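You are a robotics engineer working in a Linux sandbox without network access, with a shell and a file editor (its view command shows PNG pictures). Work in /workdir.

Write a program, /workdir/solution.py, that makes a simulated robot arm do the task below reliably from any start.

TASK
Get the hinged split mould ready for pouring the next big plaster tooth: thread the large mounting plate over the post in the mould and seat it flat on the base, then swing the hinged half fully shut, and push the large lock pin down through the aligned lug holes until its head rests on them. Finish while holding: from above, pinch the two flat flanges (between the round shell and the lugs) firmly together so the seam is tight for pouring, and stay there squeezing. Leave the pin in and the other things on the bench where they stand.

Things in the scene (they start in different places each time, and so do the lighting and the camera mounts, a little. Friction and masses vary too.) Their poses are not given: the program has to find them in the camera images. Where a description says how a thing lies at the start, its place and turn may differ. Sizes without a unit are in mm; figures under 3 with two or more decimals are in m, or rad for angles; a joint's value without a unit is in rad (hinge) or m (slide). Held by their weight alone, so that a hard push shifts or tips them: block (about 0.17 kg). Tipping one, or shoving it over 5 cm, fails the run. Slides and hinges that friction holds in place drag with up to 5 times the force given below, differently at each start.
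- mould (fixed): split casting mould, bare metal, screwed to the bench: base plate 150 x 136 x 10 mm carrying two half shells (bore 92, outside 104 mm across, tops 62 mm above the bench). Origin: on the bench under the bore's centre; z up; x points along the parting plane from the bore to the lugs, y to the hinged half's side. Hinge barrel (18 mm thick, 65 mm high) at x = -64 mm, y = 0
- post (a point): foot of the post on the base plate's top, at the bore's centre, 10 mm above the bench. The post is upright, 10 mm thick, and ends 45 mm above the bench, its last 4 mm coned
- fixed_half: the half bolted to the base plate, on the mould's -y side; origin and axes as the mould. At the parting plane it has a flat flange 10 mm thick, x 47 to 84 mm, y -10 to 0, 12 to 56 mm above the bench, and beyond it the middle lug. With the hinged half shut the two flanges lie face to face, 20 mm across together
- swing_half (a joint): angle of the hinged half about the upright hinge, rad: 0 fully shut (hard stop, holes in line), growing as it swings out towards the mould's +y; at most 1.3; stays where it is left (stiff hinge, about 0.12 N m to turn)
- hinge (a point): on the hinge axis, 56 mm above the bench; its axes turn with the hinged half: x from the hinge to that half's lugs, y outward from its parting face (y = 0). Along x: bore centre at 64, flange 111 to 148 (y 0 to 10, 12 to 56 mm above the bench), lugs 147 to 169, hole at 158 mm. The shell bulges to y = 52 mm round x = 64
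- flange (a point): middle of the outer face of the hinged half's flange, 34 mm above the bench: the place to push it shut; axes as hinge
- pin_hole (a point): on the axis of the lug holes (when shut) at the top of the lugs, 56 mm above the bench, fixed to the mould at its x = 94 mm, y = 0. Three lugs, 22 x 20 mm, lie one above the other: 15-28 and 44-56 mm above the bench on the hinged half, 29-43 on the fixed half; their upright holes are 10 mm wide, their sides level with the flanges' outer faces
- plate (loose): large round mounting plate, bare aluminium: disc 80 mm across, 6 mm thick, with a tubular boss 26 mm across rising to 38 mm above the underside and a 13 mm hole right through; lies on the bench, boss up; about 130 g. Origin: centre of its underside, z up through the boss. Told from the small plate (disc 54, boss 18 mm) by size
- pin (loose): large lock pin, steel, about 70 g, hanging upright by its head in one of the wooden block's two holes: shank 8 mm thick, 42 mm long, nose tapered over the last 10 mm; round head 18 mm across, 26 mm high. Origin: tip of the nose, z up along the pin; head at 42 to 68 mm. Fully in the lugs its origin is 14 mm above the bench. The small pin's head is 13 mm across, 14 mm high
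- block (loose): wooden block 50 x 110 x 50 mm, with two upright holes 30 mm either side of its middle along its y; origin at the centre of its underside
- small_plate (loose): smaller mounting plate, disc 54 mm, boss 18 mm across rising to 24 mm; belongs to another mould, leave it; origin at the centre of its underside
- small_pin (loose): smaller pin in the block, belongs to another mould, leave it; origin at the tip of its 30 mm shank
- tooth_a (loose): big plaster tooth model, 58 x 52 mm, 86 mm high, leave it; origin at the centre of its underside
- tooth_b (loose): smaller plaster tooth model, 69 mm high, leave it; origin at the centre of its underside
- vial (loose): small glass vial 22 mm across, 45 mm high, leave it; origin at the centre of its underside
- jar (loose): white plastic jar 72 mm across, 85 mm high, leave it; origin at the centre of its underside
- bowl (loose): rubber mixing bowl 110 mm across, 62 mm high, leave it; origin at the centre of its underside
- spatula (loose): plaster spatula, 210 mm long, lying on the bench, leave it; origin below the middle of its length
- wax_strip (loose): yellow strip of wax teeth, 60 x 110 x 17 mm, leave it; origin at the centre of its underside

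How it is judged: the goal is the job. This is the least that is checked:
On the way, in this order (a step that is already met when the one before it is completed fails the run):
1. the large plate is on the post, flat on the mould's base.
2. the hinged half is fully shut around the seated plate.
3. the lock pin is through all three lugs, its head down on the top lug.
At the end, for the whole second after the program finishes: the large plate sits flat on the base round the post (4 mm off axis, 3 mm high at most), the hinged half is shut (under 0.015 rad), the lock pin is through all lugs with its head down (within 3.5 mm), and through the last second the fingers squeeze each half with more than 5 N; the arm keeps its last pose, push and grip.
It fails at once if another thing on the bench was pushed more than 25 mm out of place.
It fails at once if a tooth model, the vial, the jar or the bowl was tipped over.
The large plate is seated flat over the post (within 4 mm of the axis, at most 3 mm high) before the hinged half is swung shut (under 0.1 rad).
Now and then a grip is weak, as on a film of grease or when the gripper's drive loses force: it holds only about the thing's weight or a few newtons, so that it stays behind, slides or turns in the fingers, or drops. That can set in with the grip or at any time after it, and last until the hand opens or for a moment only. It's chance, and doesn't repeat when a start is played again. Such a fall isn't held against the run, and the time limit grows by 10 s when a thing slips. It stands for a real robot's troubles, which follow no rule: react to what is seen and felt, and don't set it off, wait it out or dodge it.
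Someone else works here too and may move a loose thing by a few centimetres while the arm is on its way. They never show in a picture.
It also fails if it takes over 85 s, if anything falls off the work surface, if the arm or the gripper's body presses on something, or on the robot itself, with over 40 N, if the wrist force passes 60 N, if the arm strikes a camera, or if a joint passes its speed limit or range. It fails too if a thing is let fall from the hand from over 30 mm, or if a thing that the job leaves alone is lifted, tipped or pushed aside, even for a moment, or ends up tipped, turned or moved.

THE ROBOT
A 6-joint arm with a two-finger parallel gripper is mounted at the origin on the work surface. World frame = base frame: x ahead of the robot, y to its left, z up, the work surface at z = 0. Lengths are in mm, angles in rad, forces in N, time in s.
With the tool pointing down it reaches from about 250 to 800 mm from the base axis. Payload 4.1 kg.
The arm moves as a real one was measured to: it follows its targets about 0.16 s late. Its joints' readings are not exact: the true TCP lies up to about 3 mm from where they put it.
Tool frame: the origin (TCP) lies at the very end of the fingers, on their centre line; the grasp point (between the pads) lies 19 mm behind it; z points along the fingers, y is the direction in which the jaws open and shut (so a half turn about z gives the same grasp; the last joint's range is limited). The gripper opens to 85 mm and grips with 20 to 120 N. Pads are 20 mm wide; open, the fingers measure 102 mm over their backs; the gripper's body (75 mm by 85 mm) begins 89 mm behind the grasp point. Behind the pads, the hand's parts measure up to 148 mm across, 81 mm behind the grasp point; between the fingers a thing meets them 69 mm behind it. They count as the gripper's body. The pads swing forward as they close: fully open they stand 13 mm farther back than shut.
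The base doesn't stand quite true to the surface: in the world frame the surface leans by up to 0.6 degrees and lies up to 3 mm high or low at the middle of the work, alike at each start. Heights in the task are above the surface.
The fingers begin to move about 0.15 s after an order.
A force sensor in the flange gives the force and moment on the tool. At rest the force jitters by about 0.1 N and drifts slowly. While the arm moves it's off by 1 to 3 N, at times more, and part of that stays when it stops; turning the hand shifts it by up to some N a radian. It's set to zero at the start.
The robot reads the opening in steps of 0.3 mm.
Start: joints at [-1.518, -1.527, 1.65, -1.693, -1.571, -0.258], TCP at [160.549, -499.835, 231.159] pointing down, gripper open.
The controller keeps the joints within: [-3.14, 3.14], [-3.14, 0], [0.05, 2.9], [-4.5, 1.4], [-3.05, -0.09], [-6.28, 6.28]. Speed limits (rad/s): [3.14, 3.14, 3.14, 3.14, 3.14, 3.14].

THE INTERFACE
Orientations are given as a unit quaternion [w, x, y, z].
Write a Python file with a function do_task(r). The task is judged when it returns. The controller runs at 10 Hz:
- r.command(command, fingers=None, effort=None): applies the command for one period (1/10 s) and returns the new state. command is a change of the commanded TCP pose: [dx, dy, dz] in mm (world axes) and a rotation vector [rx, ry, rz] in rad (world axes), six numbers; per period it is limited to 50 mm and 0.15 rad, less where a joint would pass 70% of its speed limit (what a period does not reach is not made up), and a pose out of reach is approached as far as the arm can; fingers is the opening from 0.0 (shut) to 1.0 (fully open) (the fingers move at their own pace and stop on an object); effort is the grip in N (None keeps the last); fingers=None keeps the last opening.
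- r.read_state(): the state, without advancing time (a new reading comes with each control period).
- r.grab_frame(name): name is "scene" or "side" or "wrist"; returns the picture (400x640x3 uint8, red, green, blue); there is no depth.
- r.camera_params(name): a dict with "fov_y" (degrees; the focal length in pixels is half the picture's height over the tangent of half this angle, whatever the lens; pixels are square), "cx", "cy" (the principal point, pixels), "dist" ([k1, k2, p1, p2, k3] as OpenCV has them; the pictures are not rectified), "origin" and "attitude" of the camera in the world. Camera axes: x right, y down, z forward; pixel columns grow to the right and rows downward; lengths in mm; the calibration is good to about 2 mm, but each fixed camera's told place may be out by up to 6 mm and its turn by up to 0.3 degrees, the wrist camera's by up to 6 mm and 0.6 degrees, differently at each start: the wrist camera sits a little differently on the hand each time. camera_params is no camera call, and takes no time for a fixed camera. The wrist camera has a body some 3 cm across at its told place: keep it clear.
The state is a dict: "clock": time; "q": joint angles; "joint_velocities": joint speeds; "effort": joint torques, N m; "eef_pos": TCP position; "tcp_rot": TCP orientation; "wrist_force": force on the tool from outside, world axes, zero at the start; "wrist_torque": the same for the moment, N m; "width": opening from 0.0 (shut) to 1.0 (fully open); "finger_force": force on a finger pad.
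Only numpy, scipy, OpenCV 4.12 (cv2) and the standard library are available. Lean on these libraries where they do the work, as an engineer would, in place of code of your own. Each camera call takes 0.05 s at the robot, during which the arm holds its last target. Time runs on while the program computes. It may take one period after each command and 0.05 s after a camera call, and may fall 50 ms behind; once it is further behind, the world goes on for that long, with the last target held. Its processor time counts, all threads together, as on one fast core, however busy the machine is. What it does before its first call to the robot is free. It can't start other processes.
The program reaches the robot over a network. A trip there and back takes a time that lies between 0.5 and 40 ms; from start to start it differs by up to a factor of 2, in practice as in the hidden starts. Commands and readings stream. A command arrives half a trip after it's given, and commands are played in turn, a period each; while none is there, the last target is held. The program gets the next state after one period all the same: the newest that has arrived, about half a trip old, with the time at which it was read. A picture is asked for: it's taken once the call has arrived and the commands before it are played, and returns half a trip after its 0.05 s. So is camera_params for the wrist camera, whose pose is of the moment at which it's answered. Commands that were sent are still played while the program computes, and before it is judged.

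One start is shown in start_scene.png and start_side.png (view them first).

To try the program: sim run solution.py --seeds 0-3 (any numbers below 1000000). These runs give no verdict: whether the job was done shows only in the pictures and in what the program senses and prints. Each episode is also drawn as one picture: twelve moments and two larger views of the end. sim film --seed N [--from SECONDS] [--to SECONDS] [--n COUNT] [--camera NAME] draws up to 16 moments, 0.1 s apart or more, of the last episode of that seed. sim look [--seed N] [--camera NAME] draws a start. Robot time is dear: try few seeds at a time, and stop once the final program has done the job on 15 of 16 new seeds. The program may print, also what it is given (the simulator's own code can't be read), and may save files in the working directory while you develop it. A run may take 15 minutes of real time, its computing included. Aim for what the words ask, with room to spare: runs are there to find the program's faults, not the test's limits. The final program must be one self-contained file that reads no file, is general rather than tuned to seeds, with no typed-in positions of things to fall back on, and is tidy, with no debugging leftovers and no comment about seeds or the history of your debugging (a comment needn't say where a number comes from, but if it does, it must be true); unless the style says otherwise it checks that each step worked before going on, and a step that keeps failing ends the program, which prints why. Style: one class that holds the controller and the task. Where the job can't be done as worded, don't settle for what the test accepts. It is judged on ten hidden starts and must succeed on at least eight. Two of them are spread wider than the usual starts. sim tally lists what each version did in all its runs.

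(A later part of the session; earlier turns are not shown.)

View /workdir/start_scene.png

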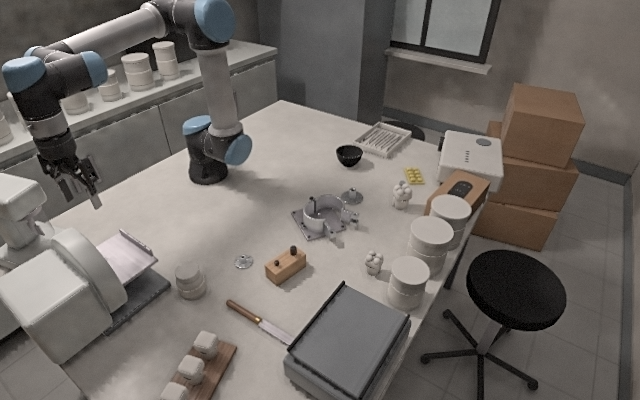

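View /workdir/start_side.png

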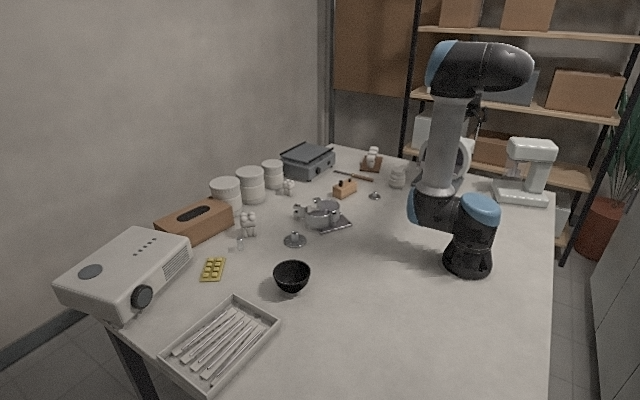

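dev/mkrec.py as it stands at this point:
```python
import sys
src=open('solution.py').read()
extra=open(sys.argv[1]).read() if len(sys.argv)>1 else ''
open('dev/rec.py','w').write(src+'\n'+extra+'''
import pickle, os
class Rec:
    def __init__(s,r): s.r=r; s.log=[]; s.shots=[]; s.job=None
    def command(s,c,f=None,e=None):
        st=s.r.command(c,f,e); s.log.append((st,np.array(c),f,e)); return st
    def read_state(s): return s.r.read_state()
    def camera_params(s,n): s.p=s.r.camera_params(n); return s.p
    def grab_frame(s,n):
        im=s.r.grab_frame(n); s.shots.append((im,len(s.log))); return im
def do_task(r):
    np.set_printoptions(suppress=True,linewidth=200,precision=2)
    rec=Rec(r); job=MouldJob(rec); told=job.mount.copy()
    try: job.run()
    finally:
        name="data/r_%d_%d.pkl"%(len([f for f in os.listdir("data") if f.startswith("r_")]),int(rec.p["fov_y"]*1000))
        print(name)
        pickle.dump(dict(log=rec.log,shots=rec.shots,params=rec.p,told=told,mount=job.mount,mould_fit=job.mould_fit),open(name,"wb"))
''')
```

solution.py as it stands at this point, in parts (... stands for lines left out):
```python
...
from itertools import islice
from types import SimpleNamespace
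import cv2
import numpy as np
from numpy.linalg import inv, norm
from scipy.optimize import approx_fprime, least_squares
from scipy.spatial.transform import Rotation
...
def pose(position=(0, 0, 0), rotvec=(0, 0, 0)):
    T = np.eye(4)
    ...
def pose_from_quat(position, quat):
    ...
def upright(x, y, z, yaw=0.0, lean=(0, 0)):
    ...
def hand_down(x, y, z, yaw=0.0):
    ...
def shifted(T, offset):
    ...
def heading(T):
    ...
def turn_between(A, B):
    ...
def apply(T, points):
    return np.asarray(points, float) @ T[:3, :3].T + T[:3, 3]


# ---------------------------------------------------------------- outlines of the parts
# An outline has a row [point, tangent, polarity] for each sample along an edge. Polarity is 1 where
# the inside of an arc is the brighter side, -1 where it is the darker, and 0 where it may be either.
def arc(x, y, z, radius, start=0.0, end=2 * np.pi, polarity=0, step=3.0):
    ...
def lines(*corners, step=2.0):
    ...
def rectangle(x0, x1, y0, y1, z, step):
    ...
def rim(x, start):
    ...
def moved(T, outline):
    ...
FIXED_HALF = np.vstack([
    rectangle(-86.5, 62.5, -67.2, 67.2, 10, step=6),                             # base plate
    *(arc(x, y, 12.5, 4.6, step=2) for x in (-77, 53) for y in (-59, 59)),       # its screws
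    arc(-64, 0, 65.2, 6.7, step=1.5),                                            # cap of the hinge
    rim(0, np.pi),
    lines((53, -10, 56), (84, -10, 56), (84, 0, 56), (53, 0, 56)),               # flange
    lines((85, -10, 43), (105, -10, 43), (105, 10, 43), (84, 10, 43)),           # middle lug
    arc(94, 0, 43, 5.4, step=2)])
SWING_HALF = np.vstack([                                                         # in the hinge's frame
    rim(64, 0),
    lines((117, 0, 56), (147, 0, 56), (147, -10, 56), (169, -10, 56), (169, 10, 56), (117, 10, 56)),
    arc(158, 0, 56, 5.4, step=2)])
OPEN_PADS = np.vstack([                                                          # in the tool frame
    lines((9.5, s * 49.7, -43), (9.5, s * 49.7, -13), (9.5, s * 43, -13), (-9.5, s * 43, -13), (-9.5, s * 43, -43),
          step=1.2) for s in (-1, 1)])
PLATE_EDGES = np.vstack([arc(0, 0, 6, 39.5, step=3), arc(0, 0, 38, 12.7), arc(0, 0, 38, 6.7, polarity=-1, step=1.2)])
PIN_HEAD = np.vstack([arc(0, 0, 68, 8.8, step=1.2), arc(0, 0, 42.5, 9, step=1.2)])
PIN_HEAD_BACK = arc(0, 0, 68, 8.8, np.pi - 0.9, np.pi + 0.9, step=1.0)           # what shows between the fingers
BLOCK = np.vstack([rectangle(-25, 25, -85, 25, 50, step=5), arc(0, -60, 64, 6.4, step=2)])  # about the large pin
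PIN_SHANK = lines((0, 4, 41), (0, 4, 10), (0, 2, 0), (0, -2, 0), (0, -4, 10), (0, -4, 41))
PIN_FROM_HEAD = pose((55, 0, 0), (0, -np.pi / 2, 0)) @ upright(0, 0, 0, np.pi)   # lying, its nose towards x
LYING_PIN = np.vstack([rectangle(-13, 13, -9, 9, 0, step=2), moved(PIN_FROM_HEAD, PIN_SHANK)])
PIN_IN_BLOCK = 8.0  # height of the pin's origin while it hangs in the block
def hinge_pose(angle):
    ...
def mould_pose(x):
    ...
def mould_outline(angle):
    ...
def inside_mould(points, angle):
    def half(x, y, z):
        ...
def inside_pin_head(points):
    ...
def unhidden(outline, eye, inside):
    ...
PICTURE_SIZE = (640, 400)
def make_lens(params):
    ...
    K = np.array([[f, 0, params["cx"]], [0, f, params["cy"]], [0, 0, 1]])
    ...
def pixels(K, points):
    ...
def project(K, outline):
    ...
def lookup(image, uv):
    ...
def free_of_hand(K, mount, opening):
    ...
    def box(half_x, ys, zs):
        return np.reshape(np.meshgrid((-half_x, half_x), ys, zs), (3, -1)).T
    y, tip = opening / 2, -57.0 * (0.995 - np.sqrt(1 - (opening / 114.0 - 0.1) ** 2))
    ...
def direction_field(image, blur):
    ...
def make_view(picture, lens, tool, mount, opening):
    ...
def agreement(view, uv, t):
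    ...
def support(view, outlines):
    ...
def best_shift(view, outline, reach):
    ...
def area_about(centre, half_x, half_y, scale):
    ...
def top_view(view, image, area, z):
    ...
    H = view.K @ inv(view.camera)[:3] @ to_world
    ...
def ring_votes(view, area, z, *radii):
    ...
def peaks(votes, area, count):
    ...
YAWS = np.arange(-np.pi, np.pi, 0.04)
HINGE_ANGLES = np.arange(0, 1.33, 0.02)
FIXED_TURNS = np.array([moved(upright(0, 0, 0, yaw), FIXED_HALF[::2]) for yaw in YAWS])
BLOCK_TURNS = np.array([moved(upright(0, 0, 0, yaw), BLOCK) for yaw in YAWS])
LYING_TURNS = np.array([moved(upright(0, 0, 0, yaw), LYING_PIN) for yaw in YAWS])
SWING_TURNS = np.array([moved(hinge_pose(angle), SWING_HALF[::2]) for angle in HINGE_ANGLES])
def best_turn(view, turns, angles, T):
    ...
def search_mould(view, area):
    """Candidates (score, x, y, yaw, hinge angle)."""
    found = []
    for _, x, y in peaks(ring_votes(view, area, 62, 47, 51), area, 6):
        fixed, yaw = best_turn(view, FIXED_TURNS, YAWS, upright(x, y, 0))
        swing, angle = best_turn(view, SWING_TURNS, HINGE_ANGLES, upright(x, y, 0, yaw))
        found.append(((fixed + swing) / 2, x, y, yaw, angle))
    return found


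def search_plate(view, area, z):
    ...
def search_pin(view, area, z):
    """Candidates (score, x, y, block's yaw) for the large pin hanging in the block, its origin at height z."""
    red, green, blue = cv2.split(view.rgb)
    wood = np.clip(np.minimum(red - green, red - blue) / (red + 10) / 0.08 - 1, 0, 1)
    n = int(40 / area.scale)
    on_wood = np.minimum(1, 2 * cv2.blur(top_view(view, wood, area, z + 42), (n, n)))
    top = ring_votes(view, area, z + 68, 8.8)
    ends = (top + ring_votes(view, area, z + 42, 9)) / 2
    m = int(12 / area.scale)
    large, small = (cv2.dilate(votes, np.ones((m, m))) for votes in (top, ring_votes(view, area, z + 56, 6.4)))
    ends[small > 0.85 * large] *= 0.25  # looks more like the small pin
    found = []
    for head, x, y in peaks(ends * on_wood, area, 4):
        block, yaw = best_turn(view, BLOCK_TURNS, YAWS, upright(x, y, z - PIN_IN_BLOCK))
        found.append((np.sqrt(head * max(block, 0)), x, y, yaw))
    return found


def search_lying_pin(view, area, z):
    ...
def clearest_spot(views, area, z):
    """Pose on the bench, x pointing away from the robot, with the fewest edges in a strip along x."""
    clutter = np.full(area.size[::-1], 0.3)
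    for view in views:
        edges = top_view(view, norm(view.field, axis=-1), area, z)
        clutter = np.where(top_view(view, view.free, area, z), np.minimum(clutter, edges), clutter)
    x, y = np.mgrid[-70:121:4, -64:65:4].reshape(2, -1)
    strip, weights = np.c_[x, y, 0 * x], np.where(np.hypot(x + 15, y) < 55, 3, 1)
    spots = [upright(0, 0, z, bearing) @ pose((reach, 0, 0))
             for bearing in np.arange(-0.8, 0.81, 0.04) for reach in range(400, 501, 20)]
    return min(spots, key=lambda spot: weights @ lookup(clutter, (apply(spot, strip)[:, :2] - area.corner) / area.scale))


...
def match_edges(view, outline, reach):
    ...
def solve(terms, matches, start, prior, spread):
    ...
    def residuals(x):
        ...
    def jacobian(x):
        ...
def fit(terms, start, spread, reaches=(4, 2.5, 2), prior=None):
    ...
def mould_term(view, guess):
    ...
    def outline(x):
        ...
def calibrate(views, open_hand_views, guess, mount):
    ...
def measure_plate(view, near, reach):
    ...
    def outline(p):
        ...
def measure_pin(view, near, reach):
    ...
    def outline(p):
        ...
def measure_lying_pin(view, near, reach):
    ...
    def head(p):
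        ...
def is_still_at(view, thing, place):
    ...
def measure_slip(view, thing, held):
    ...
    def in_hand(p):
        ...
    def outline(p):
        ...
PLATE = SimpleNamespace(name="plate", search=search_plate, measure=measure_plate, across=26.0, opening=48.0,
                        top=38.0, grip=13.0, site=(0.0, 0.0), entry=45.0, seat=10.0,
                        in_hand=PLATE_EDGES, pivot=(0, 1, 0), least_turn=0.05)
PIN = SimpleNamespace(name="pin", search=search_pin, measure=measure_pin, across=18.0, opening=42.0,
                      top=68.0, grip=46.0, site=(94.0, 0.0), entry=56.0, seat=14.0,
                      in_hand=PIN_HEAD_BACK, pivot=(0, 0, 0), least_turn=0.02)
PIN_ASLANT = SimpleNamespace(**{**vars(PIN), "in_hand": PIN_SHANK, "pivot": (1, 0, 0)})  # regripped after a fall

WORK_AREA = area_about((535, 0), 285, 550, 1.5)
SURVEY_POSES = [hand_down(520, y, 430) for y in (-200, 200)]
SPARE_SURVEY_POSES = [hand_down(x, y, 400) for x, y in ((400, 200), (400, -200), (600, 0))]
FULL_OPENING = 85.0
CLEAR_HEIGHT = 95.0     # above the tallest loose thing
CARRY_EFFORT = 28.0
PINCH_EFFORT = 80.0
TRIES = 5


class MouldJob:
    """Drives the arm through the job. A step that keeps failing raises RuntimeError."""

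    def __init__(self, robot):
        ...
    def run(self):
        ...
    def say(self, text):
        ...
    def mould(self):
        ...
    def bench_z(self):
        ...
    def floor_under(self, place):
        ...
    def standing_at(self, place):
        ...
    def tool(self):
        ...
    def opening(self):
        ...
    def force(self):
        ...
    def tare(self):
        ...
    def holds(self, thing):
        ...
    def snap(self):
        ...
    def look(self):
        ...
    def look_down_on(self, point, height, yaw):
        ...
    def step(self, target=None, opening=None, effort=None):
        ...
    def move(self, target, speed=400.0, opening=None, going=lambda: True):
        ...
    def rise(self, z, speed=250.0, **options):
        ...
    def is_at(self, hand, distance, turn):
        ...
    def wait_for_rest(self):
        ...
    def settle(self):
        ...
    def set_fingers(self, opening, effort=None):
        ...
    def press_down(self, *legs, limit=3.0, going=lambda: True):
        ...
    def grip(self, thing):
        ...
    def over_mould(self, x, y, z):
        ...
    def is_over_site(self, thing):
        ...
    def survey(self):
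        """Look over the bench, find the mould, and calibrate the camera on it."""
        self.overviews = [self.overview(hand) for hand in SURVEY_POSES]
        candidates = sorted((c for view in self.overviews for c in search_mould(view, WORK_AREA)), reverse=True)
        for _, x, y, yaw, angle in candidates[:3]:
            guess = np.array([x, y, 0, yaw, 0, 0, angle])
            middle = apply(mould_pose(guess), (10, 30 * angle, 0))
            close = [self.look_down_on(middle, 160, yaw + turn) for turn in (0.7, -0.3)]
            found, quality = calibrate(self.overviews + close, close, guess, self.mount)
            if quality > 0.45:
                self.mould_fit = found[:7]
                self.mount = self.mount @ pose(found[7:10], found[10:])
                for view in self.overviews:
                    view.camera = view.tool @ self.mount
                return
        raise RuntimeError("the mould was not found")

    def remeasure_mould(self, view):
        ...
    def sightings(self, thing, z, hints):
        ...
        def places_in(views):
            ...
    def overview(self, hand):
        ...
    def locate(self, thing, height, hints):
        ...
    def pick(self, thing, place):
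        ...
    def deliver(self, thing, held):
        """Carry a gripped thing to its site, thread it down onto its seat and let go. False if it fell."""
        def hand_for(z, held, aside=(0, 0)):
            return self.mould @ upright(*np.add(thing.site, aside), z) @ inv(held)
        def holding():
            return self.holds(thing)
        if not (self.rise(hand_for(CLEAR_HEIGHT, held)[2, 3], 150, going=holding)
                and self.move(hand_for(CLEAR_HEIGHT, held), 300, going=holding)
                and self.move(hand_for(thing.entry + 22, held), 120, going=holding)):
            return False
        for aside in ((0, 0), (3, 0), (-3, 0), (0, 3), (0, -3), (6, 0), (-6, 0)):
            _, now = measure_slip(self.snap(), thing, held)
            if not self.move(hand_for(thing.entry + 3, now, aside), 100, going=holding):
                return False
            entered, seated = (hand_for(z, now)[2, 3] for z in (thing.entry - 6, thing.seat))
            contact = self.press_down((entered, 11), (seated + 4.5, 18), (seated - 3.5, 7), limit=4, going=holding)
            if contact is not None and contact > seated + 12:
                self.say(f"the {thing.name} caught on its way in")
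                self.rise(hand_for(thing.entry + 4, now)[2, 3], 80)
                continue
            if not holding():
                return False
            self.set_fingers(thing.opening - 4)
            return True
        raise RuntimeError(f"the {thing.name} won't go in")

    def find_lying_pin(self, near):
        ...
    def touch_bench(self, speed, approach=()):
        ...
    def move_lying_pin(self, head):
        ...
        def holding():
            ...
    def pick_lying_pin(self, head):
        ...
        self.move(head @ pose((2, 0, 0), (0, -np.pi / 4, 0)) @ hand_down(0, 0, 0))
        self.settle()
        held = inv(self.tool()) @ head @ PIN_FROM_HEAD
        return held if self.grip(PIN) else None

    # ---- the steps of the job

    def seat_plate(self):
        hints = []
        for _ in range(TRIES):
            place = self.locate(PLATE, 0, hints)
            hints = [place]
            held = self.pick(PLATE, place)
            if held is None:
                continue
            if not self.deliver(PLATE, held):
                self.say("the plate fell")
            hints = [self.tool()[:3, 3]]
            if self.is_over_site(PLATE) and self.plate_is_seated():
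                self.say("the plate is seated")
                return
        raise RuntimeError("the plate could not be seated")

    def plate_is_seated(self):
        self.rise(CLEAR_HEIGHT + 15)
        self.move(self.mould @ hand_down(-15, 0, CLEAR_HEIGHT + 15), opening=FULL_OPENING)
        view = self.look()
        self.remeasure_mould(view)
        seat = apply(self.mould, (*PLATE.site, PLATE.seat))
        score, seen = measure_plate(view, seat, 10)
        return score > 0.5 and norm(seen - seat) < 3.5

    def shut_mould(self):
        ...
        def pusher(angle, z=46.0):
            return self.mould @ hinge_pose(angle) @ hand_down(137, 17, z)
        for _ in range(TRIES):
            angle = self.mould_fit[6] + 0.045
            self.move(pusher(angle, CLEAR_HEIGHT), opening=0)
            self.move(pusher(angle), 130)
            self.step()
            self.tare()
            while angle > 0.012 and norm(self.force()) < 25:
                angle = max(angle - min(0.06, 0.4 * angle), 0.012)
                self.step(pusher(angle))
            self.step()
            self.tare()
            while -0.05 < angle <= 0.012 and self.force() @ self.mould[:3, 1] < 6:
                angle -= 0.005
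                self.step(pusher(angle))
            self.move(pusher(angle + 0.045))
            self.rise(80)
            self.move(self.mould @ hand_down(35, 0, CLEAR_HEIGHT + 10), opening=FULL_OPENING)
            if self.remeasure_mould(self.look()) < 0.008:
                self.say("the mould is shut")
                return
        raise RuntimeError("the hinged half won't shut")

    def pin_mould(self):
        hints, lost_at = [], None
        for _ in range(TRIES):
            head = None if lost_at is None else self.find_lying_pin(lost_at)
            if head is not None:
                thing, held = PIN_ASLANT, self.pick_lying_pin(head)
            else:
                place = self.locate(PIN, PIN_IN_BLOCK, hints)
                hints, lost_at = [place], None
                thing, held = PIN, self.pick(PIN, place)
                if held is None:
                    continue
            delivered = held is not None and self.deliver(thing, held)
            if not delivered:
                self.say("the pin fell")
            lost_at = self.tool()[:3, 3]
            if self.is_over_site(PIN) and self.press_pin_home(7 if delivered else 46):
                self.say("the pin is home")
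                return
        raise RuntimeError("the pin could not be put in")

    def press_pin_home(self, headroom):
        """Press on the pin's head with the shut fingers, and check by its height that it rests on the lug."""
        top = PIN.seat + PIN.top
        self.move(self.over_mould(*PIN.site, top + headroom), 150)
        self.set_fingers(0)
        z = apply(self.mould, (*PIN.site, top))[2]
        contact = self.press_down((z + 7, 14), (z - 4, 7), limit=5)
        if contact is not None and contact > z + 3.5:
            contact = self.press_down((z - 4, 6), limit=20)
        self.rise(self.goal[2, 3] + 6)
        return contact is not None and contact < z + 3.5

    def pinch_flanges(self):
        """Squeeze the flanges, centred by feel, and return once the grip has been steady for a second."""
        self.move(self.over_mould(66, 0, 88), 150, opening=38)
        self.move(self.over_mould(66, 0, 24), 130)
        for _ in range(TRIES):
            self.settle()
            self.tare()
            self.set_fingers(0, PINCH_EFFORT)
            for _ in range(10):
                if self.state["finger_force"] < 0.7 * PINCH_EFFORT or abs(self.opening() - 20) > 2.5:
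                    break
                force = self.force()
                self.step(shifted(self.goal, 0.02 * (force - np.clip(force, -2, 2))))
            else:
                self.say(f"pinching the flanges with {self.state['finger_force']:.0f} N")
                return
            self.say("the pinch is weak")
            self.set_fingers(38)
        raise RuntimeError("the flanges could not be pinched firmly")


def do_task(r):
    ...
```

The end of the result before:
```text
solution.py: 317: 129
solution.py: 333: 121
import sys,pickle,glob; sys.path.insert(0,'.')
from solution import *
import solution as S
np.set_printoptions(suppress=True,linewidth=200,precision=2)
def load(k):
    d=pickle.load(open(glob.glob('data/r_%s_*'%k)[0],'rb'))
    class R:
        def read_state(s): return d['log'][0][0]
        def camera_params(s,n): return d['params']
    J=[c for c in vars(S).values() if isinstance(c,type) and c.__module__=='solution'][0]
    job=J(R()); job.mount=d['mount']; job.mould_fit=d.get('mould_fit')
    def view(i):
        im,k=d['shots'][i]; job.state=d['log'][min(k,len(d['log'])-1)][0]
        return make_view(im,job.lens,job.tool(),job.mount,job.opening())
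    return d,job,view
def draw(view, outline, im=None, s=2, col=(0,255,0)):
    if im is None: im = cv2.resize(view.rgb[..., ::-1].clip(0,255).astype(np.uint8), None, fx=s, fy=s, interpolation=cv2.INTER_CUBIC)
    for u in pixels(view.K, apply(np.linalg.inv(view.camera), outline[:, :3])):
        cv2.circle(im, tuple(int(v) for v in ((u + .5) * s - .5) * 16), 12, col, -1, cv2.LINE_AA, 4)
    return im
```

```bash
cd /workdir && python3 - <<'EOF'
s=open('solution.py').read()
def rep(a,b,n=1):
    global s
    assert s.count(a)==n,(a,s.count(a))
    s=s.replace(a,b)
rep('''    found = []
    for dark, x, y in peaks(darkness, area, 12):
        _, yaw = best_turn(view, LYING_TURNS, YAWS, upright(x, y, z))
        nearby = np.reshape(np.meshgrid(np.linspace(-4, 4, 7), np.linspace(-4, 4, 7), (-0.06, 0, 0.06)), (3, -1)).T + (x, y, yaw)
''','''    nudges = all_triples(np.linspace(-4, 4, 7), np.linspace(-4, 4, 7), (-0.06, 0, 0.06))
    found = []
    for dark, x, y in peaks(darkness, area, 12):
        _, yaw = best_turn(view, LYING_TURNS, YAWS, upright(x, y, z))
        nearby = nudges + (x, y, yaw)
''')
rep('''        return np.reshape(np.meshgrid((-half_x, half_x), ys, zs), (3, -1)).T
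''','''        return all_triples((-half_x, half_x), ys, zs)
''')
rep('''    return np.asarray(points, float) @ T[:3, :3].T + T[:3, 3]
''','''    return np.asarray(points, float) @ T[:3, :3].T + T[:3, 3]


def all_triples(xs, ys, zs):
    return np.reshape(np.meshgrid(xs, ys, zs), (3, -1)).T
''')
rep('''    return min(spots, key=lambda spot: weights @ lookup(clutter, (apply(spot, strip)[:, :2] - area.corner) / area.scale))
''','''    def crowding(spot):
        return weights @ lookup(clutter, (apply(spot, strip)[:, :2] - area.corner) / area.scale)
    return min(spots, key=crowding)
''')
rep('''                    view.camera = view.tool @ self.mount
                return
''','''                    view.camera = view.tool @ self.mount
                self.say(f"found the mould at {found[0]:.0f}, {found[1]:.0f}, open by {found[6]:.2f} rad")
                return
''')
rep('''            _, now = measure_slip(self.snap(), thing, held)
''','''            slid, now = measure_slip(self.snap(), thing, held)
            if slid > 2:
                self.say(f"the {thing.name} has slid {slid:.0f} mm in the fingers")
''')
rep('''    def seat_plate(self):
        hints = []
''','''    def seat_plate(self):
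        """Fetch the plate and thread it over the post, until it shows seated there."""
        hints = []
''')
rep('''            if self.is_over_site(PLATE) and self.plate_is_seated():
                self.say("the plate is seated")
                return
''','''            if self.is_over_site(PLATE) and (offset := self.plate_offset()) < 3.5:
                self.say(f"the plate is seated, {offset:.1f} mm off centre")
                return
''')
rep('''    def plate_is_seated(self):
        self.rise''','''    def plate_offset(self):
        """Look into the mould: how far the plate is from its seat, infinite if it doesn't show lying flat there."""
        self.rise''')
rep("        return score > 0.5 and norm(seen - seat) < 3.5\n","        return norm(seen - seat) if score > 0.5 else np.inf\n")
rep('''            if self.remeasure_mould(self.look()) < 0.008:
                self.say("the mould is shut")
                return
''','''            angle = self.remeasure_mould(self.look())
            if angle < 0.012:
                self.say(f"the mould is shut, the hinge at {angle:.3f} rad")
                return
            self.say(f"the mould is still open by {angle:.3f} rad")
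''')
rep('''    def pin_mould(self):
        hints''','''    def pin_mould(self):
        """Fetch the pin, from the block or from where it fell, and put it through the lugs, until it is home."""
        hints''')
rep('''            if self.is_over_site(PIN) and self.press_pin_home(7 if delivered else 46):
                self.say("the pin is home")
                return
''','''            if self.is_over_site(PIN) and (proud := self.press_pin_home(7 if delivered else 46)) < 3.0:
                self.say(f"the pin is home, its head felt {proud:+.1f} mm from the expected height")
                return
''')
rep('''        """Press on the pin's head with the shut fingers, and check by its height that it rests on the lug."""
''','''        """Press on the pin's head with the shut fingers: how far it stands proud, infinite if it isn't there."""
''')
rep("contact > z + 3.5:\n","contact > z + 3.0:\n")
rep("        return contact is not None and contact < z + 3.5\n","        return np.inf if contact is None else contact - z\n")
rep('''                self.say(f"pinching the flanges with {self.state['finger_force']:.0f} N")
''','''                self.say(f"pinching the flanges with {self.state['finger_force']:.0f} N "
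                         f"across {self.opening():.1f} mm")
''')
open('solution.py','w').write(s)
EOF
awk 'length>120{print FILENAME": "FNR": "length}' solution.py; python3 -c "import ast;ast.parse(open('solution.py').read())"; grep -rh " head " /tmp/bash_jobs.*/*/stdout 2>/dev/null | grep -E "^\s*[0-9.]+\s+head" | awk '{print $3}' | sort -n | tr '\n' ' '
```

```bash
cd /workdir && time sim run solution.py --seeds 100-103
```

```text
seed 100: ran (50.88 s, 0.76 s of it while the program computed)
  peaks (forces smoothed over 0.04 s; joint_speed as a share of its limit): {'wrist_N': 13.07, 'joint_speed': 0.38}
  printed:
      8.3 s  found the mould at 630, 40, open by 1.08 rad
     24.4 s  the plate is seated, 0.5 mm off centre
     31.0 s  the mould is shut, the hinge at -0.006 rad
     46.5 s  the pin is home, its head felt +0.3 mm from the expected height
     49.6 s  pinching the flanges with 81 N across 20.0 mm
seed 101: ran (49.51 s, 0.76 s of it while the program computed)
  peaks (forces smoothed over 0.04 s; joint_speed as a share of its limit): {'wrist_N': 14.56, 'joint_speed': 0.47}
  printed:
      8.4 s  found the mould at 523, 78, open by 0.67 rad
     23.7 s  the plate is seated, 1.0 mm off centre
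     29.0 s  the mould is shut, the hinge at -0.004 rad
     45.2 s  the pin is home, its head felt +0.8 mm from the expected height
     48.2 s  pinching the flanges with 81 N across 20.3 mm
seed 102: ran (51.92 s, 0.76 s of it while the program computed)
  peaks (forces smoothed over 0.04 s; joint_speed as a share of its limit): {'wrist_N': 13.21, 'joint_speed': 0.39}; upsets: ['plate was moved 26 mm at 10.0 s']
  printed:
      8.3 s  found the mould at 600, 41, open by 0.91 rad
     25.0 s  the plate is seated, 1.3 mm off centre
     31.1 s  the mould is shut, the hinge at -0.001 rad
     47.6 s  the pin is home, its head felt +2.0 mm from the expected height
     50.6 s  pinching the flanges with 81 N across 20.3 mm
seed 103: ran (49.86 s, 0.72 s of it while the program computed)
  peaks (forces smoothed over 0.04 s; joint_speed as a share of its limit): {'wrist_N': 12.04, 'joint_speed': 0.46}; upsets: ['plate was moved 18 mm at 6.2 s']
  printed:
      8.4 s  found the mould at 585, 59, open by 1.02 rad
     23.3 s  the plate is seated, 0.7 mm off centre
     29.7 s  the mould is shut, the hinge at -0.002 rad
     45.5 s  the pin is home, its head felt +0.7 mm from the expected height
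     48.5 s  pinching the flanges with 81 N across 20.0 mm
seed 100 drawn, picture: /workdir/pics/film_47_100.png
seed 101 drawn, picture: /workdir/pics/film_47_101.png
seed 102 drawn, picture: /workdir/pics/film_47_102.png
seed 103 drawn, picture: /workdir/pics/film_47_103.png
4 run

real	2m35.299s
user	0m0.051s
sys	0m0.010s
```

View /workdir/pics/film_47_102.png

```bash
cd /workdir && cat > dev/heads.py <<'EOF'
import sys,pickle,glob; sys.path.insert(0,'.')
from solution import *
np.set_printoptions(suppress=True,linewidth=200,precision=2)
for f in sorted(glob.glob('data/r_*'),key=lambda f:int(f.split('_')[1])):
    d=pickle.load(open(f,'rb'))
    if d.get('mould_fit') is None: continue
    M=inv(mould_pose(d['mould_fit']))
    P=np.array([apply(M,s['eef_pos']) for s,*_ in d['log']]); W=np.array([s['width'] for s,*_ in d['log']]); F=np.array([s['wrist_force'] for s,*_ in d['log']])
    m=(np.hypot(P[:,0]-94,P[:,1])<5)&(W<0.03)
    pl=(np.hypot(P[:,0],P[:,1])<6)&(W<0.35)&(W>0.2)
    pn=(np.hypot(P[:,0]-94,P[:,1])<5)&(W>0.12)&(W<0.25)
    if m.any() and pl.any() and pn.any(): print(f, 'head %.1f'%(P[m,2].min()-82), 'plate %.1f'%(P[pl,2].min()-23), 'pin %.1f'%(P[pn,2].min()-60), d['mould_fit'][:4])
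EOF
python3 dev/heads.py
```

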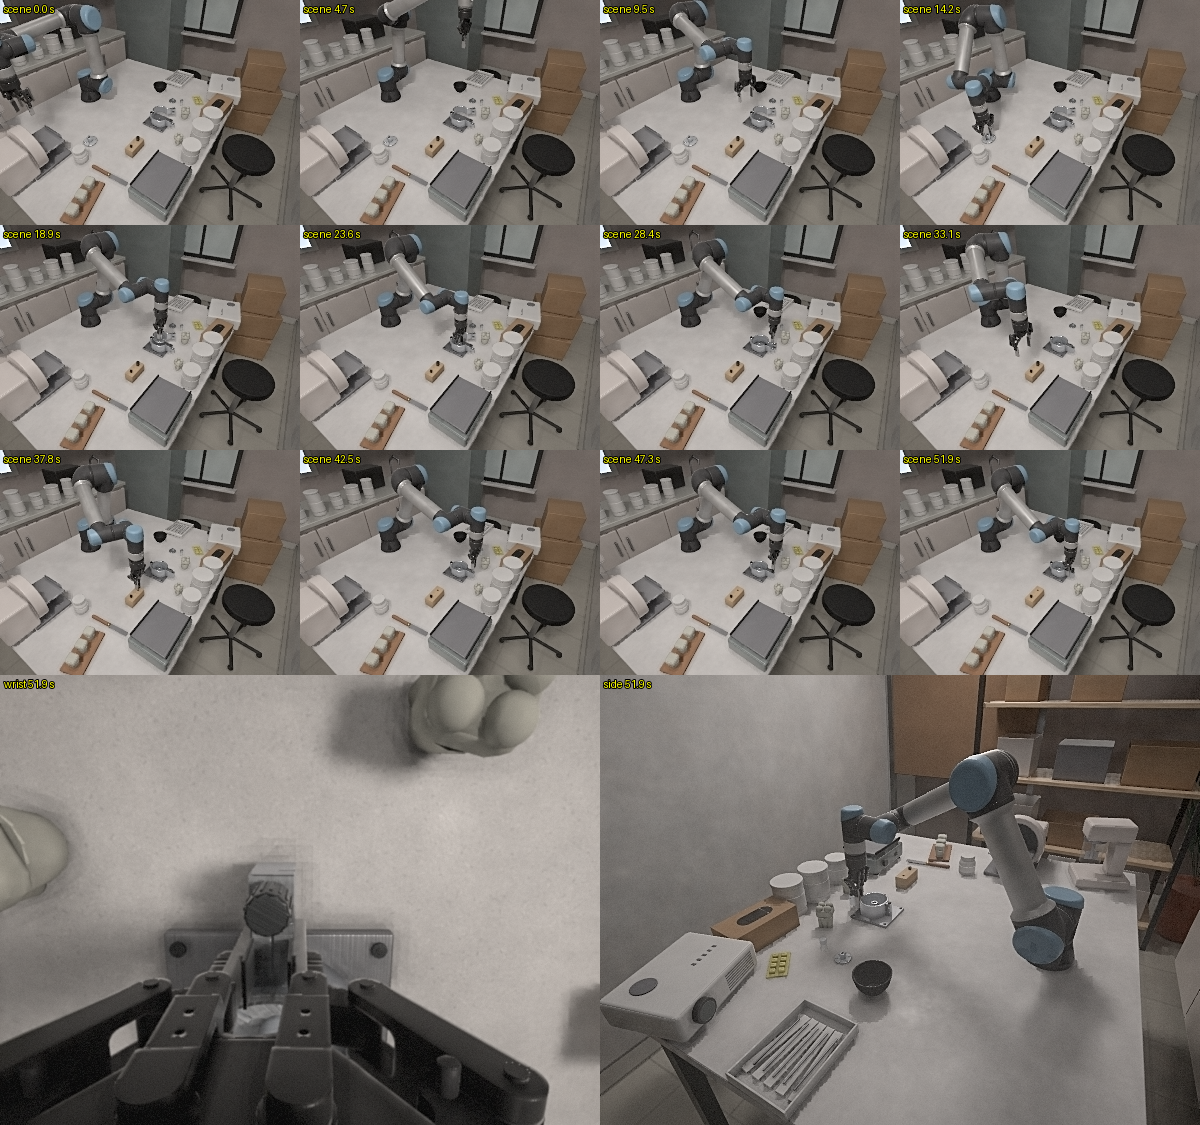

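```text
data/r_5_57432.pkl head 0.4 plate -2.0 pin -0.3 [496.07  57.63  -0.16   0.03]
data/r_6_57432.pkl head 2.0 plate -2.4 pin 1.6 [531.1  -11.7   -1.66   0.5 ]
data/r_7_57432.pkl head 1.0 plate -4.4 pin 6.1 [ 616.24 -101.93   -2.48   -0.57]
data/r_8_57432.pkl head 1.3 plate -0.9 pin -0.1 [613.14  31.18  -1.87  -0.16]
data/r_9_57432.pkl head 0.6 plate -3.9 pin -0.3 [608.93 -50.85  -1.98  -0.38]
data/r_10_57432.pkl head 2.0 plate -3.7 pin 0.2 [621.64  48.7   -2.3   -0.48]
data/r_11_57432.pkl head 0.4 plate -4.0 pin -0.1 [609.14   7.18  -1.69  -0.13]
data/r_15_57432.pkl head 1.5 plate -3.7 pin 12.8 [522.81  17.62  -1.18  -0.36]
data/r_16_57432.pkl head 1.9 plate -1.0 pin 7.9 [534.97  86.98  -1.54  -0.13]
data/r_24_57432.pkl head 1.5 plate -0.5 pin 9.4 [492.52 -24.3   -0.64   0.2 ]
data/r_25_57432.pkl head 1.8 plate 1.9 pin 12.8 [565.62   5.71  -1.98   0.43]
data/r_26_57432.pkl head -3.2 plate -1.6 pin 9.6 [480.51 -75.17  -0.69  -0.54]
data/r_27_57432.pkl head 2.5 plate -0.2 pin 14.3 [522.87  45.4   -1.65   0.26]
data/r_29_57432.pkl head 1.6 plate -0.2 pin 9.1 [554.21  -1.77  -1.92  -0.35]
data/r_30_57432.pkl head -3.5 plate -1.4 pin 9.6 [480.45 -75.09  -0.78  -0.54]
data/r_32_57432.pkl head 2.7 plate -0.2 pin 8.8 [522.84  45.41  -1.67   0.26]
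data/r_33_57432.pkl head 1.5 plate 1.6 pin 14.9 [476.1   72.51  -0.27  -0.31]
data/r_34_57432.pkl head 0.5 plate -1.8 pin 8.6 [629.48   6.71  -2.07   0.35]
```

```bash
cd /workdir && python3 - <<'EOF'
s=open('solution.py').read()
def rep(a,b,n=1):
    global s
    assert s.count(a)==n,(a,s.count(a))
    s=s.replace(a,b)
a=s.index("    def press_pin_home"); b=s.index("    def pinch_flanges")
s=s[:a]+'''    def press_on_seam(self, x, z, headroom):
        """Press the shut fingers on a face above the seam, expected at height z: how much higher it is, or None."""
        self.move(self.over_mould(x, 0, z + headroom), 150)
        self.set_fingers(0)
        z = apply(self.mould, (x, 0, z))[2]
        contact = self.press_down((z + 7, 14), (z - 5, 7), limit=5)
        if contact is not None and contact > z + 4:
            contact = self.press_down((z - 5, 6), limit=20)
        self.rise(self.goal[2, 3] + 6)
        return None if contact is None else contact - z

    def press_pin_home(self, headroom):
        """Press on the pin's head, then feel the flanges' top, which is level with the lugs'.
        Returns the gap under the head, infinite if the pin isn't there."""
        head = self.press_on_seam(PIN.site[0], PIN.seat + PIN.top, headroom)
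        if head is None:
            return np.inf
        self.move(shifted(self.goal, (FLANGE_X - PIN.site[0]) * self.mould[:3, 0]), 150)
        flange = self.press_on_seam(FLANGE_X, PIN.entry, 7)
        if flange is None:
            raise RuntimeError("the flanges are not where they should be")
        return head - flange

'''+s[b:]
rep('''(proud := self.press_pin_home(7 if delivered else 46)) < 3.0:
                self.say(f"the pin is home, its head felt {proud:+.1f} mm from the expected height")
''','''(gap := self.press_pin_home(7 if delivered else 46)) < 2.5:
                self.say(f"the pin is home, the gap under its head felt as {gap:.1f} mm")
''')
rep('''        self.move(self.over_mould(66, 0, 88), 150, opening=38)
        self.move(self.over_mould(66, 0, 24), 130)
''','''        self.set_fingers(38)
        self.move(self.over_mould(FLANGE_X, 0, 24), 130)
''')
rep('''CARRY_EFFORT = 28.0
''','''FLANGE_X = 66.0         # in the mould's frame, midway between the shell and the lugs
CARRY_EFFORT = 28.0
''')
open('solution.py','w').write(s)
EOF
awk 'length>120{print FILENAME": "FNR": "length}' solution.py; sim run solution.py --seeds 104-107
```

```text
seed 104: ran (64.4 s, 0.71 s of it while the program computed)
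  peaks (forces smoothed over 0.04 s; joint_speed as a share of its limit): {'wrist_N': 19.69, 'joint_speed': 0.39}
  printed:
      8.2 s  found the mould at 607, 63, open by 0.72 rad
     14.1 s  the grip on the plate is poor
     20.2 s  the grip on the plate is poor
     34.6 s  the plate is seated, 0.8 mm off centre
     40.3 s  the mould is shut, the hinge at -0.000 rad
     60.2 s  the pin is home, the gap under its head felt as -0.0 mm
     63.1 s  pinching the flanges with 81 N across 20.3 mm
seed 105: ran (51.45 s, 0.71 s of it while the program computed)
  peaks (forces smoothed over 0.04 s; joint_speed as a share of its limit): {'wrist_N': 16.41, 'joint_speed': 0.39}; upsets: ['plate was moved 29 mm at 9.6 s']
  printed:
      8.3 s  found the mould at 603, -1, open by 0.74 rad
     23.6 s  the plate is seated, 0.6 mm off centre
     29.2 s  the mould is shut, the hinge at -0.006 rad
     47.3 s  the pin is home, the gap under its head felt as 0.1 mm
     50.1 s  pinching the flanges with 81 N across 20.3 mm
seed 106: ran (64.63 s, 0.68 s of it while the program computed)
  peaks (forces smoothed over 0.04 s; joint_speed as a share of its limit): {'wrist_N': 18.42, 'joint_speed': 0.49}
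  printed:
      8.2 s  found the mould at 566, 49, open by 1.08 rad
     14.2 s  the grip on the plate is poor
     20.2 s  the grip on the plate is poor
     34.5 s  the plate is seated, 0.7 mm off centre
     41.0 s  the mould is shut, the hinge at -0.004 rad
     60.5 s  the pin is home, the gap under its head felt as 0.0 mm
     63.3 s  pinching the flanges with 81 N across 20.3 mm
seed 107: ran (52.63 s, 0.72 s of it while the program computed)
  peaks (forces smoothed over 0.04 s; joint_speed as a share of its limit): {'wrist_N': 18.21, 'joint_speed': 0.45}
  printed:
      8.6 s  found the mould at 548, 95, open by 0.79 rad
     23.7 s  the plate is seated, 0.8 mm off centre
     29.4 s  the mould is shut, the hinge at -0.003 rad
     48.5 s  the pin is home, the gap under its head felt as -0.2 mm
     51.3 s  pinching the flanges with 81 N across 20.3 mm
seed 104 drawn, picture: /workdir/pics/film_51_104.png
seed 105 drawn, picture: /workdir/pics/film_51_105.png
seed 106 drawn, picture: /workdir/pics/film_51_106.png
seed 107 drawn, picture: /workdir/pics/film_51_107.png
4 run
```

```bash
cd /workdir && cat > dev/trace.py <<'EOF'
_ms=measure_slip
def measure_slip(view,thing,held):
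    r=_ms(view,thing,held); print("   slip",thing.name,round(r[0],2)); return r
_grip=MouldJob.grip
def grip(self,thing):
    r=_grip(self,thing); print("   grip",r,self.opening(),self.state["width"]*85,self.state["finger_force"]); return r
MouldJob.grip=grip
def stop(self): raise RuntimeError("dev stop")
MouldJob.shut_mould=stop
EOF
python3 dev/mkrec.py dev/trace.py && sim run dev/rec.py --seeds 104,106; sim film --seed 104 --from 11.5 --to 15 --n 12 --camera wrist
```

```text
seed 104: ran (23.77 s, 0.47 s of it while the program computed)
  peaks (forces smoothed over 0.04 s; joint_speed as a share of its limit): {'wrist_N': 12.52, 'joint_speed': 0.39}
  printed:
      8.2 s  found the mould at 607, 63, open by 0.72 rad
       grip True 26.640622938481986 24.413114754098363 29.700109125114977
       slip plate -1.34
       slip plate -1.32
     22.4 s  the plate is seated, 0.7 mm off centre
     22.4 s  gave up: dev stop
    data/r_36_57432.pkl
seed 106: ran (23.97 s, 0.42 s of it while the program computed)
  peaks (forces smoothed over 0.04 s; joint_speed as a share of its limit): {'wrist_N': 11.46, 'joint_speed': 0.49}
  printed:
      8.2 s  found the mould at 566, 49, open by 1.08 rad
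       grip True 26.54289947458253 24.413114754098363 28.397129606455564
       slip plate -0.15
       slip plate 0.43
     22.7 s  the plate is seated, 0.7 mm off centre
     22.7 s  gave up: dev stop
    data/r_35_57432.pkl
seed 104 drawn, picture: /workdir/pics/film_53_104.png
seed 106 drawn, picture: /workdir/pics/film_53_106.png
2 run
picture: /workdir/pics/part_3_104.png
```

View /workdir/pics/film_51_104.png

```bash
cd /workdir && cat > dev/grips.py <<'EOF'
import sys,pickle,glob; sys.path.insert(0,'.')
import numpy as np
np.set_printoptions(suppress=True,linewidth=200,precision=2)
for k in sys.argv[1:]:
    d=pickle.load(open(glob.glob('data/r_%s_*'%k)[0],'rb')); L=d['log']
    for i,(s,c,f,e) in enumerate(L):
        if e==28.0:
            print(k,'t=%.2f'%s['clock'],' '.join('%.1f/%.0f%s'%(x[0]['width']*85,x[0]['finger_force'],'^' if x[1][2]>0.01 else '') for x in L[i:i+13]))
EOF
python3 dev/grips.py 35 36 5 6 7 8 9 10 11 15 16 24 25 26 27 29 33 34; sim tally
```

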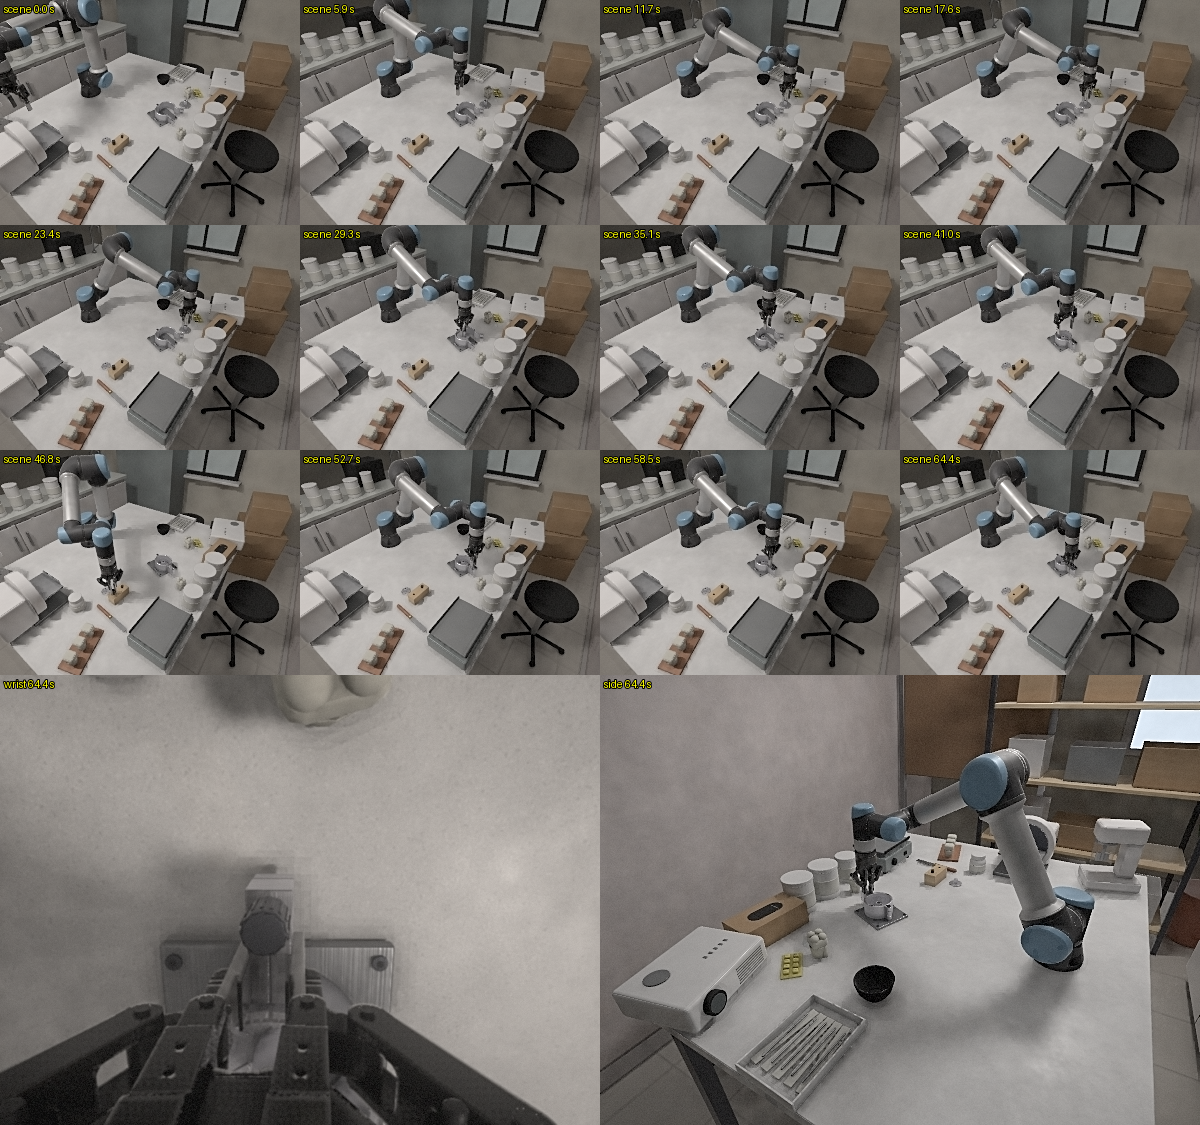

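```text
35 t=13.07 48.0/0 43.3/0 28.5/0 24.4/28 24.4/28 24.4/28^ 24.4/28^ 24.4/28^ 24.4/28^ 24.4/28 24.4/28 24.4/28^ 24.4/28^
36 t=12.85 48.0/0 44.5/0 29.6/0 24.4/30 24.4/30 24.4/30^ 24.4/29^ 24.4/29^ 24.4/29^ 24.4/29 24.4/29 24.4/29^ 24.4/29^
15 t=13.68 48.0/0 43.3/0 28.5/0 23.8/29 23.8/29 23.8/29^ 23.8/29^ 23.8/29^ 23.8/29^ 23.8/29 23.8/29 23.8/29^ 23.8/29^
15 t=33.27 42.1/0 37.2/0 22.4/0 15.4/30 15.4/30 15.4/30^ 15.4/30^ 15.4/30^ 15.4/30^ 15.4/30 15.4/30 15.4/30^ 15.4/30^
15 t=47.36 32.0/0 27.3/0 15.1/30 15.1/30 15.1/30^ 15.1/30^ 15.1/30^ 15.1/30^ 15.1/29^ 15.1/29^ 15.1/29^ 15.1/29 15.1/29
15 t=54.06 29.9/0 25.3/0 14.5/30 14.5/30 14.5/30^ 14.5/30^ 14.5/30^ 14.5/30^ 14.5/30^ 14.5/30^ 14.5/30^ 14.5/30^ 14.5/30^
16 t=13.73 48.0/0 43.3/0 28.5/0 23.8/29 23.8/29 23.8/29^ 23.8/29^ 23.8/29^ 23.8/29^ 23.8/29 23.8/29 23.8/29^ 23.8/29^
16 t=34.52 42.1/0 37.2/0 22.4/0 15.4/30 15.4/30 15.4/30^ 15.4/30^ 15.4/30^ 15.4/30^ 15.4/30 15.4/30 15.4/30^ 15.4/30^
16 t=48.41 32.0/0 27.3/0 15.1/30 15.1/30 15.1/30^ 15.1/30^ 15.1/30^ 15.1/30^ 15.1/30^ 15.1/30^ 15.1/30^ 15.1/30 15.1/30
16 t=55.51 29.9/0 25.3/0 14.8/31 14.8/31 14.8/31^ 14.8/31^ 14.8/31^ 14.8/31^ 14.8/31^ 14.8/31^ 14.8/31^ 14.8/31^ 14.8/31^
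24 t=12.97 48.0/0 43.3/0 28.5/0 23.5/29 23.5/29 23.5/28^ 23.5/28^ 23.5/28^ 23.5/28^ 23.5/28 23.5/28 23.5/28^ 23.5/28^
24 t=33.50 42.1/0 37.2/0 22.4/0 15.4/30 15.4/30 15.4/30^ 15.4/30^ 15.4/30^ 15.4/30^ 15.4/30 15.4/30 15.4/30^ 15.4/30^
24 t=46.08 32.0/0 27.3/0 13.7/29 13.7/29 13.7/28^ 13.7/28^ 13.7/28^ 13.7/28^ 13.7/28^ 13.7/28^ 13.7/28^ 13.7/28 13.7/28
24 t=56.55 38.1/0 33.4/0 18.3/0 14.8/30 14.8/30 14.8/30^ 14.8/30^ 14.8/30^ 14.8/30^ 14.8/30^ 14.8/30^ 14.8/30^ 14.8/30^
25 t=13.28 48.0/0 43.3/0 28.5/0 24.1/29 24.1/29 24.1/29^ 24.1/29^ 24.1/29^ 24.1/29^ 24.1/29 24.1/29 24.1/29^ 24.1/29^
25 t=32.56 42.1/0 37.2/0 22.4/0 15.4/30 15.4/30 15.4/30^ 15.4/30^ 15.4/30^ 15.4/30^ 15.4/30 15.4/30 15.4/30^ 15.4/30^
25 t=46.33 32.0/0 27.3/0 15.1/30 15.1/30 15.1/30^ 15.1/30^ 15.1/30^ 15.1/30^ 15.1/30^ 15.1/30^ 15.1/30^ 15.1/30 15.1/30
25 t=55.29 38.1/0 33.4/0 18.6/6 15.7/28 15.7/28 15.7/28^ 15.7/28^ 15.7/28^ 15.7/28^ 15.7/28^ 15.7/28^ 15.7/28^ 15.7/28^
26 t=13.19 48.0/0 43.3/0 28.5/0 23.8/29 23.8/29 23.8/28^ 23.8/28^ 23.8/28^ 23.8/28^ 23.8/28 23.8/28 23.8/28^ 23.8/28^
26 t=33.17 42.1/0 37.2/0 22.4/0 15.4/30 15.4/30 15.4/30^ 15.4/30^ 15.4/30^ 15.4/30^ 15.4/30 15.4/30 15.4/30^ 15.4/30^
26 t=54.07 32.0/0 27.3/0 15.1/30 15.1/30 15.1/29^ 15.1/29^ 15.1/29^ 15.1/29^ 15.1/29^ 15.1/29^ 15.1/29^ 15.1/29 15.1/29
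26 t=61.53 38.1/0 33.4/0 18.3/2 15.1/30 15.1/30 15.1/29^ 15.1/29^ 15.1/29^ 15.1/29^ 15.1/29^ 15.1/29^ 15.1/29^ 15.1/29^
27 t=12.50 48.0/0 43.3/0 28.5/0 23.8/29 23.8/29 23.8/29^ 23.8/29^ 23.8/29^ 23.8/29^ 23.8/29 23.8/29 23.8/29^ 23.8/29^
27 t=31.45 42.1/0 37.2/0 22.4/0 15.7/30 15.7/30 15.7/30^ 15.7/30^ 15.7/30^ 15.7/30^ 15.7/30 15.7/30 15.7/30^ 15.7/30^
27 t=45.42 32.0/0 27.3/0 15.7/29 15.7/29 15.1/30^ 15.1/30^ 14.8/31^ 14.8/31^ 14.8/31^ 14.8/31^ 14.8/31^ 14.8/31^ 14.8/31^
27 t=54.02 32.0/0 27.3/0 14.8/30 14.8/30 14.8/30^ 14.8/30^ 14.8/30^ 14.8/30^ 14.8/30^ 14.8/30^ 14.8/30^ 14.8/30^ 14.8/30^
29 t=13.35 48.0/0 43.3/0 28.5/0 24.4/29 24.4/29 24.4/29^ 24.4/29^ 24.4/29^ 24.4/29^ 24.4/29 24.4/29 24.4/29^ 24.4/29^
29 t=33.83 42.1/0 37.2/0 22.4/0 15.4/30 15.4/30 15.4/30^ 15.4/30^ 15.4/30^ 15.4/30^ 15.4/30 15.4/30 15.4/30^ 15.4/30^
29 t=48.02 32.0/0 27.3/0 15.1/30 15.1/30 15.1/29^ 15.1/29^ 16.0/21^ 16.0/21^ 16.0/21^ 16.0/21^ 16.0/21^ 16.0/21^ 16.0/21^
29 t=56.12 32.0/0 27.3/0 14.8/29 14.8/29 14.8/29^ 14.8/29^ 14.8/29^ 14.8/29^ 14.8/29^ 14.8/29^ 14.8/29^ 14.8/29^ 14.8/29^
33 t=13.14 48.0/0 44.5/0 29.6/0 23.8/29 23.8/29 23.8/28^ 23.8/28^ 23.8/28^ 23.8/28^ 23.8/28 23.8/28 23.8/28^ 23.8/28^
33 t=33.35 42.1/0 38.4/0 23.5/0 15.4/30 15.4/30 15.4/30^ 15.4/30^ 15.4/30^ 15.4/30^ 15.4/30 15.4/30 15.4/30^ 15.4/30^
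33 t=47.14 32.0/0 28.5/0 15.4/29 15.4/29 15.4/29^ 15.4/29^ 15.4/29^ 15.4/29^ 15.4/29^ 15.4/29^ 15.4/29^ 15.4/29^ 15.4/29^
33 t=55.74 32.0/0 28.5/0 15.1/29 15.1/28 15.1/28^ 15.1/28^ 15.1/28^ 15.1/28^ 15.1/28^ 15.1/28^ 15.1/28^ 15.1/28^ 15.1/28^
34 t=13.13 48.0/0 43.3/0 28.5/0 23.3/29 23.3/29 23.3/28^ 23.3/28^ 23.3/28^ 23.3/28^ 23.3/28 23.3/28 23.3/28^ 23.3/28^
34 t=34.02 42.1/0 37.2/0 22.4/0 15.4/30 15.4/30 15.4/30^ 15.4/30^ 15.4/30^ 15.4/30^ 15.4/30 15.4/30 15.4/30^ 15.4/30^
34 t=48.21 32.0/0 27.3/0 15.4/29 15.4/29 15.4/29^ 15.4/29^ 15.4/29^ 15.4/29^ 15.4/29^ 15.4/29^ 15.4/29^ 15.4/29^ 15.4/29^
34 t=56.91 32.0/0 27.3/0 15.1/29 15.1/29 15.1/29^ 15.1/29^ 15.1/29^ 15.1/29^ 15.1/29^ 15.1/29^ 15.1/29^ 15.1/29^ 15.1/29^
versions 1-3: 8 runs
version 4, dev/rec.py: 1 runs, on seeds 0; peak wrist force 49 N, highest fall 0 mm, largest shift of a thing to be left alone 0 mm
version 5, dev/rec.py: 4 runs, on seeds 7-10; peak wrist force 15 N, highest fall 0 mm, largest shift of a thing to be left alone 0 mm
version 6, dev/rec.py: 7 runs, on seeds 1-7; peak wrist force 19 N, highest fall 0 mm, largest shift of a thing to be left alone 0 mm
version 7, dev/rec.py: 2 runs, on seeds 11-12; peak wrist force 12 N, highest fall 78 mm, largest shift of a thing to be left alone 2 mm
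version 8, dev/rec.py: 3 runs, on seeds 12-14; peak wrist force 60 N, highest fall 72 mm, largest shift of a thing to be left alone 0 mm
version 9, dev/rec.py: 6 runs, on seeds 15-20; peak wrist force 6 N, highest fall 31 mm, largest shift of a thing to be left alone 9 mm
version 10, dev/rec.py: 4 runs, on seeds 14,21-23; peak wrist force 61 N, highest fall 73 mm, largest shift of a thing to be left alone 5 mm
version 11, dev/rec.py: 4 runs, on seeds 21,23-25; peak wrist force 31 N, highest fall 73 mm, largest shift of a thing to be left alone 2 mm
version 12, dev/rec.py: 4 runs, on seeds 23,25-27; peak wrist force 35 N, highest fall 74 mm, largest shift of a thing to be left alone 0 mm
version 13, solution.py: 4 runs, on seeds 100-103; peak wrist force 15 N, highest fall 0 mm, largest shift of a thing to be left alone 0 mm
version 14, solution.py as it stands: 4 runs, on seeds 104-107; peak wrist force 20 N, highest fall 0 mm, largest shift of a thing to be left alone 0 mm
version 15, dev/rec.py: 2 runs, on seeds 104,106; peak wrist force 12 N, highest fall 0 mm, largest shift of a thing to be left alone 0 mm
```

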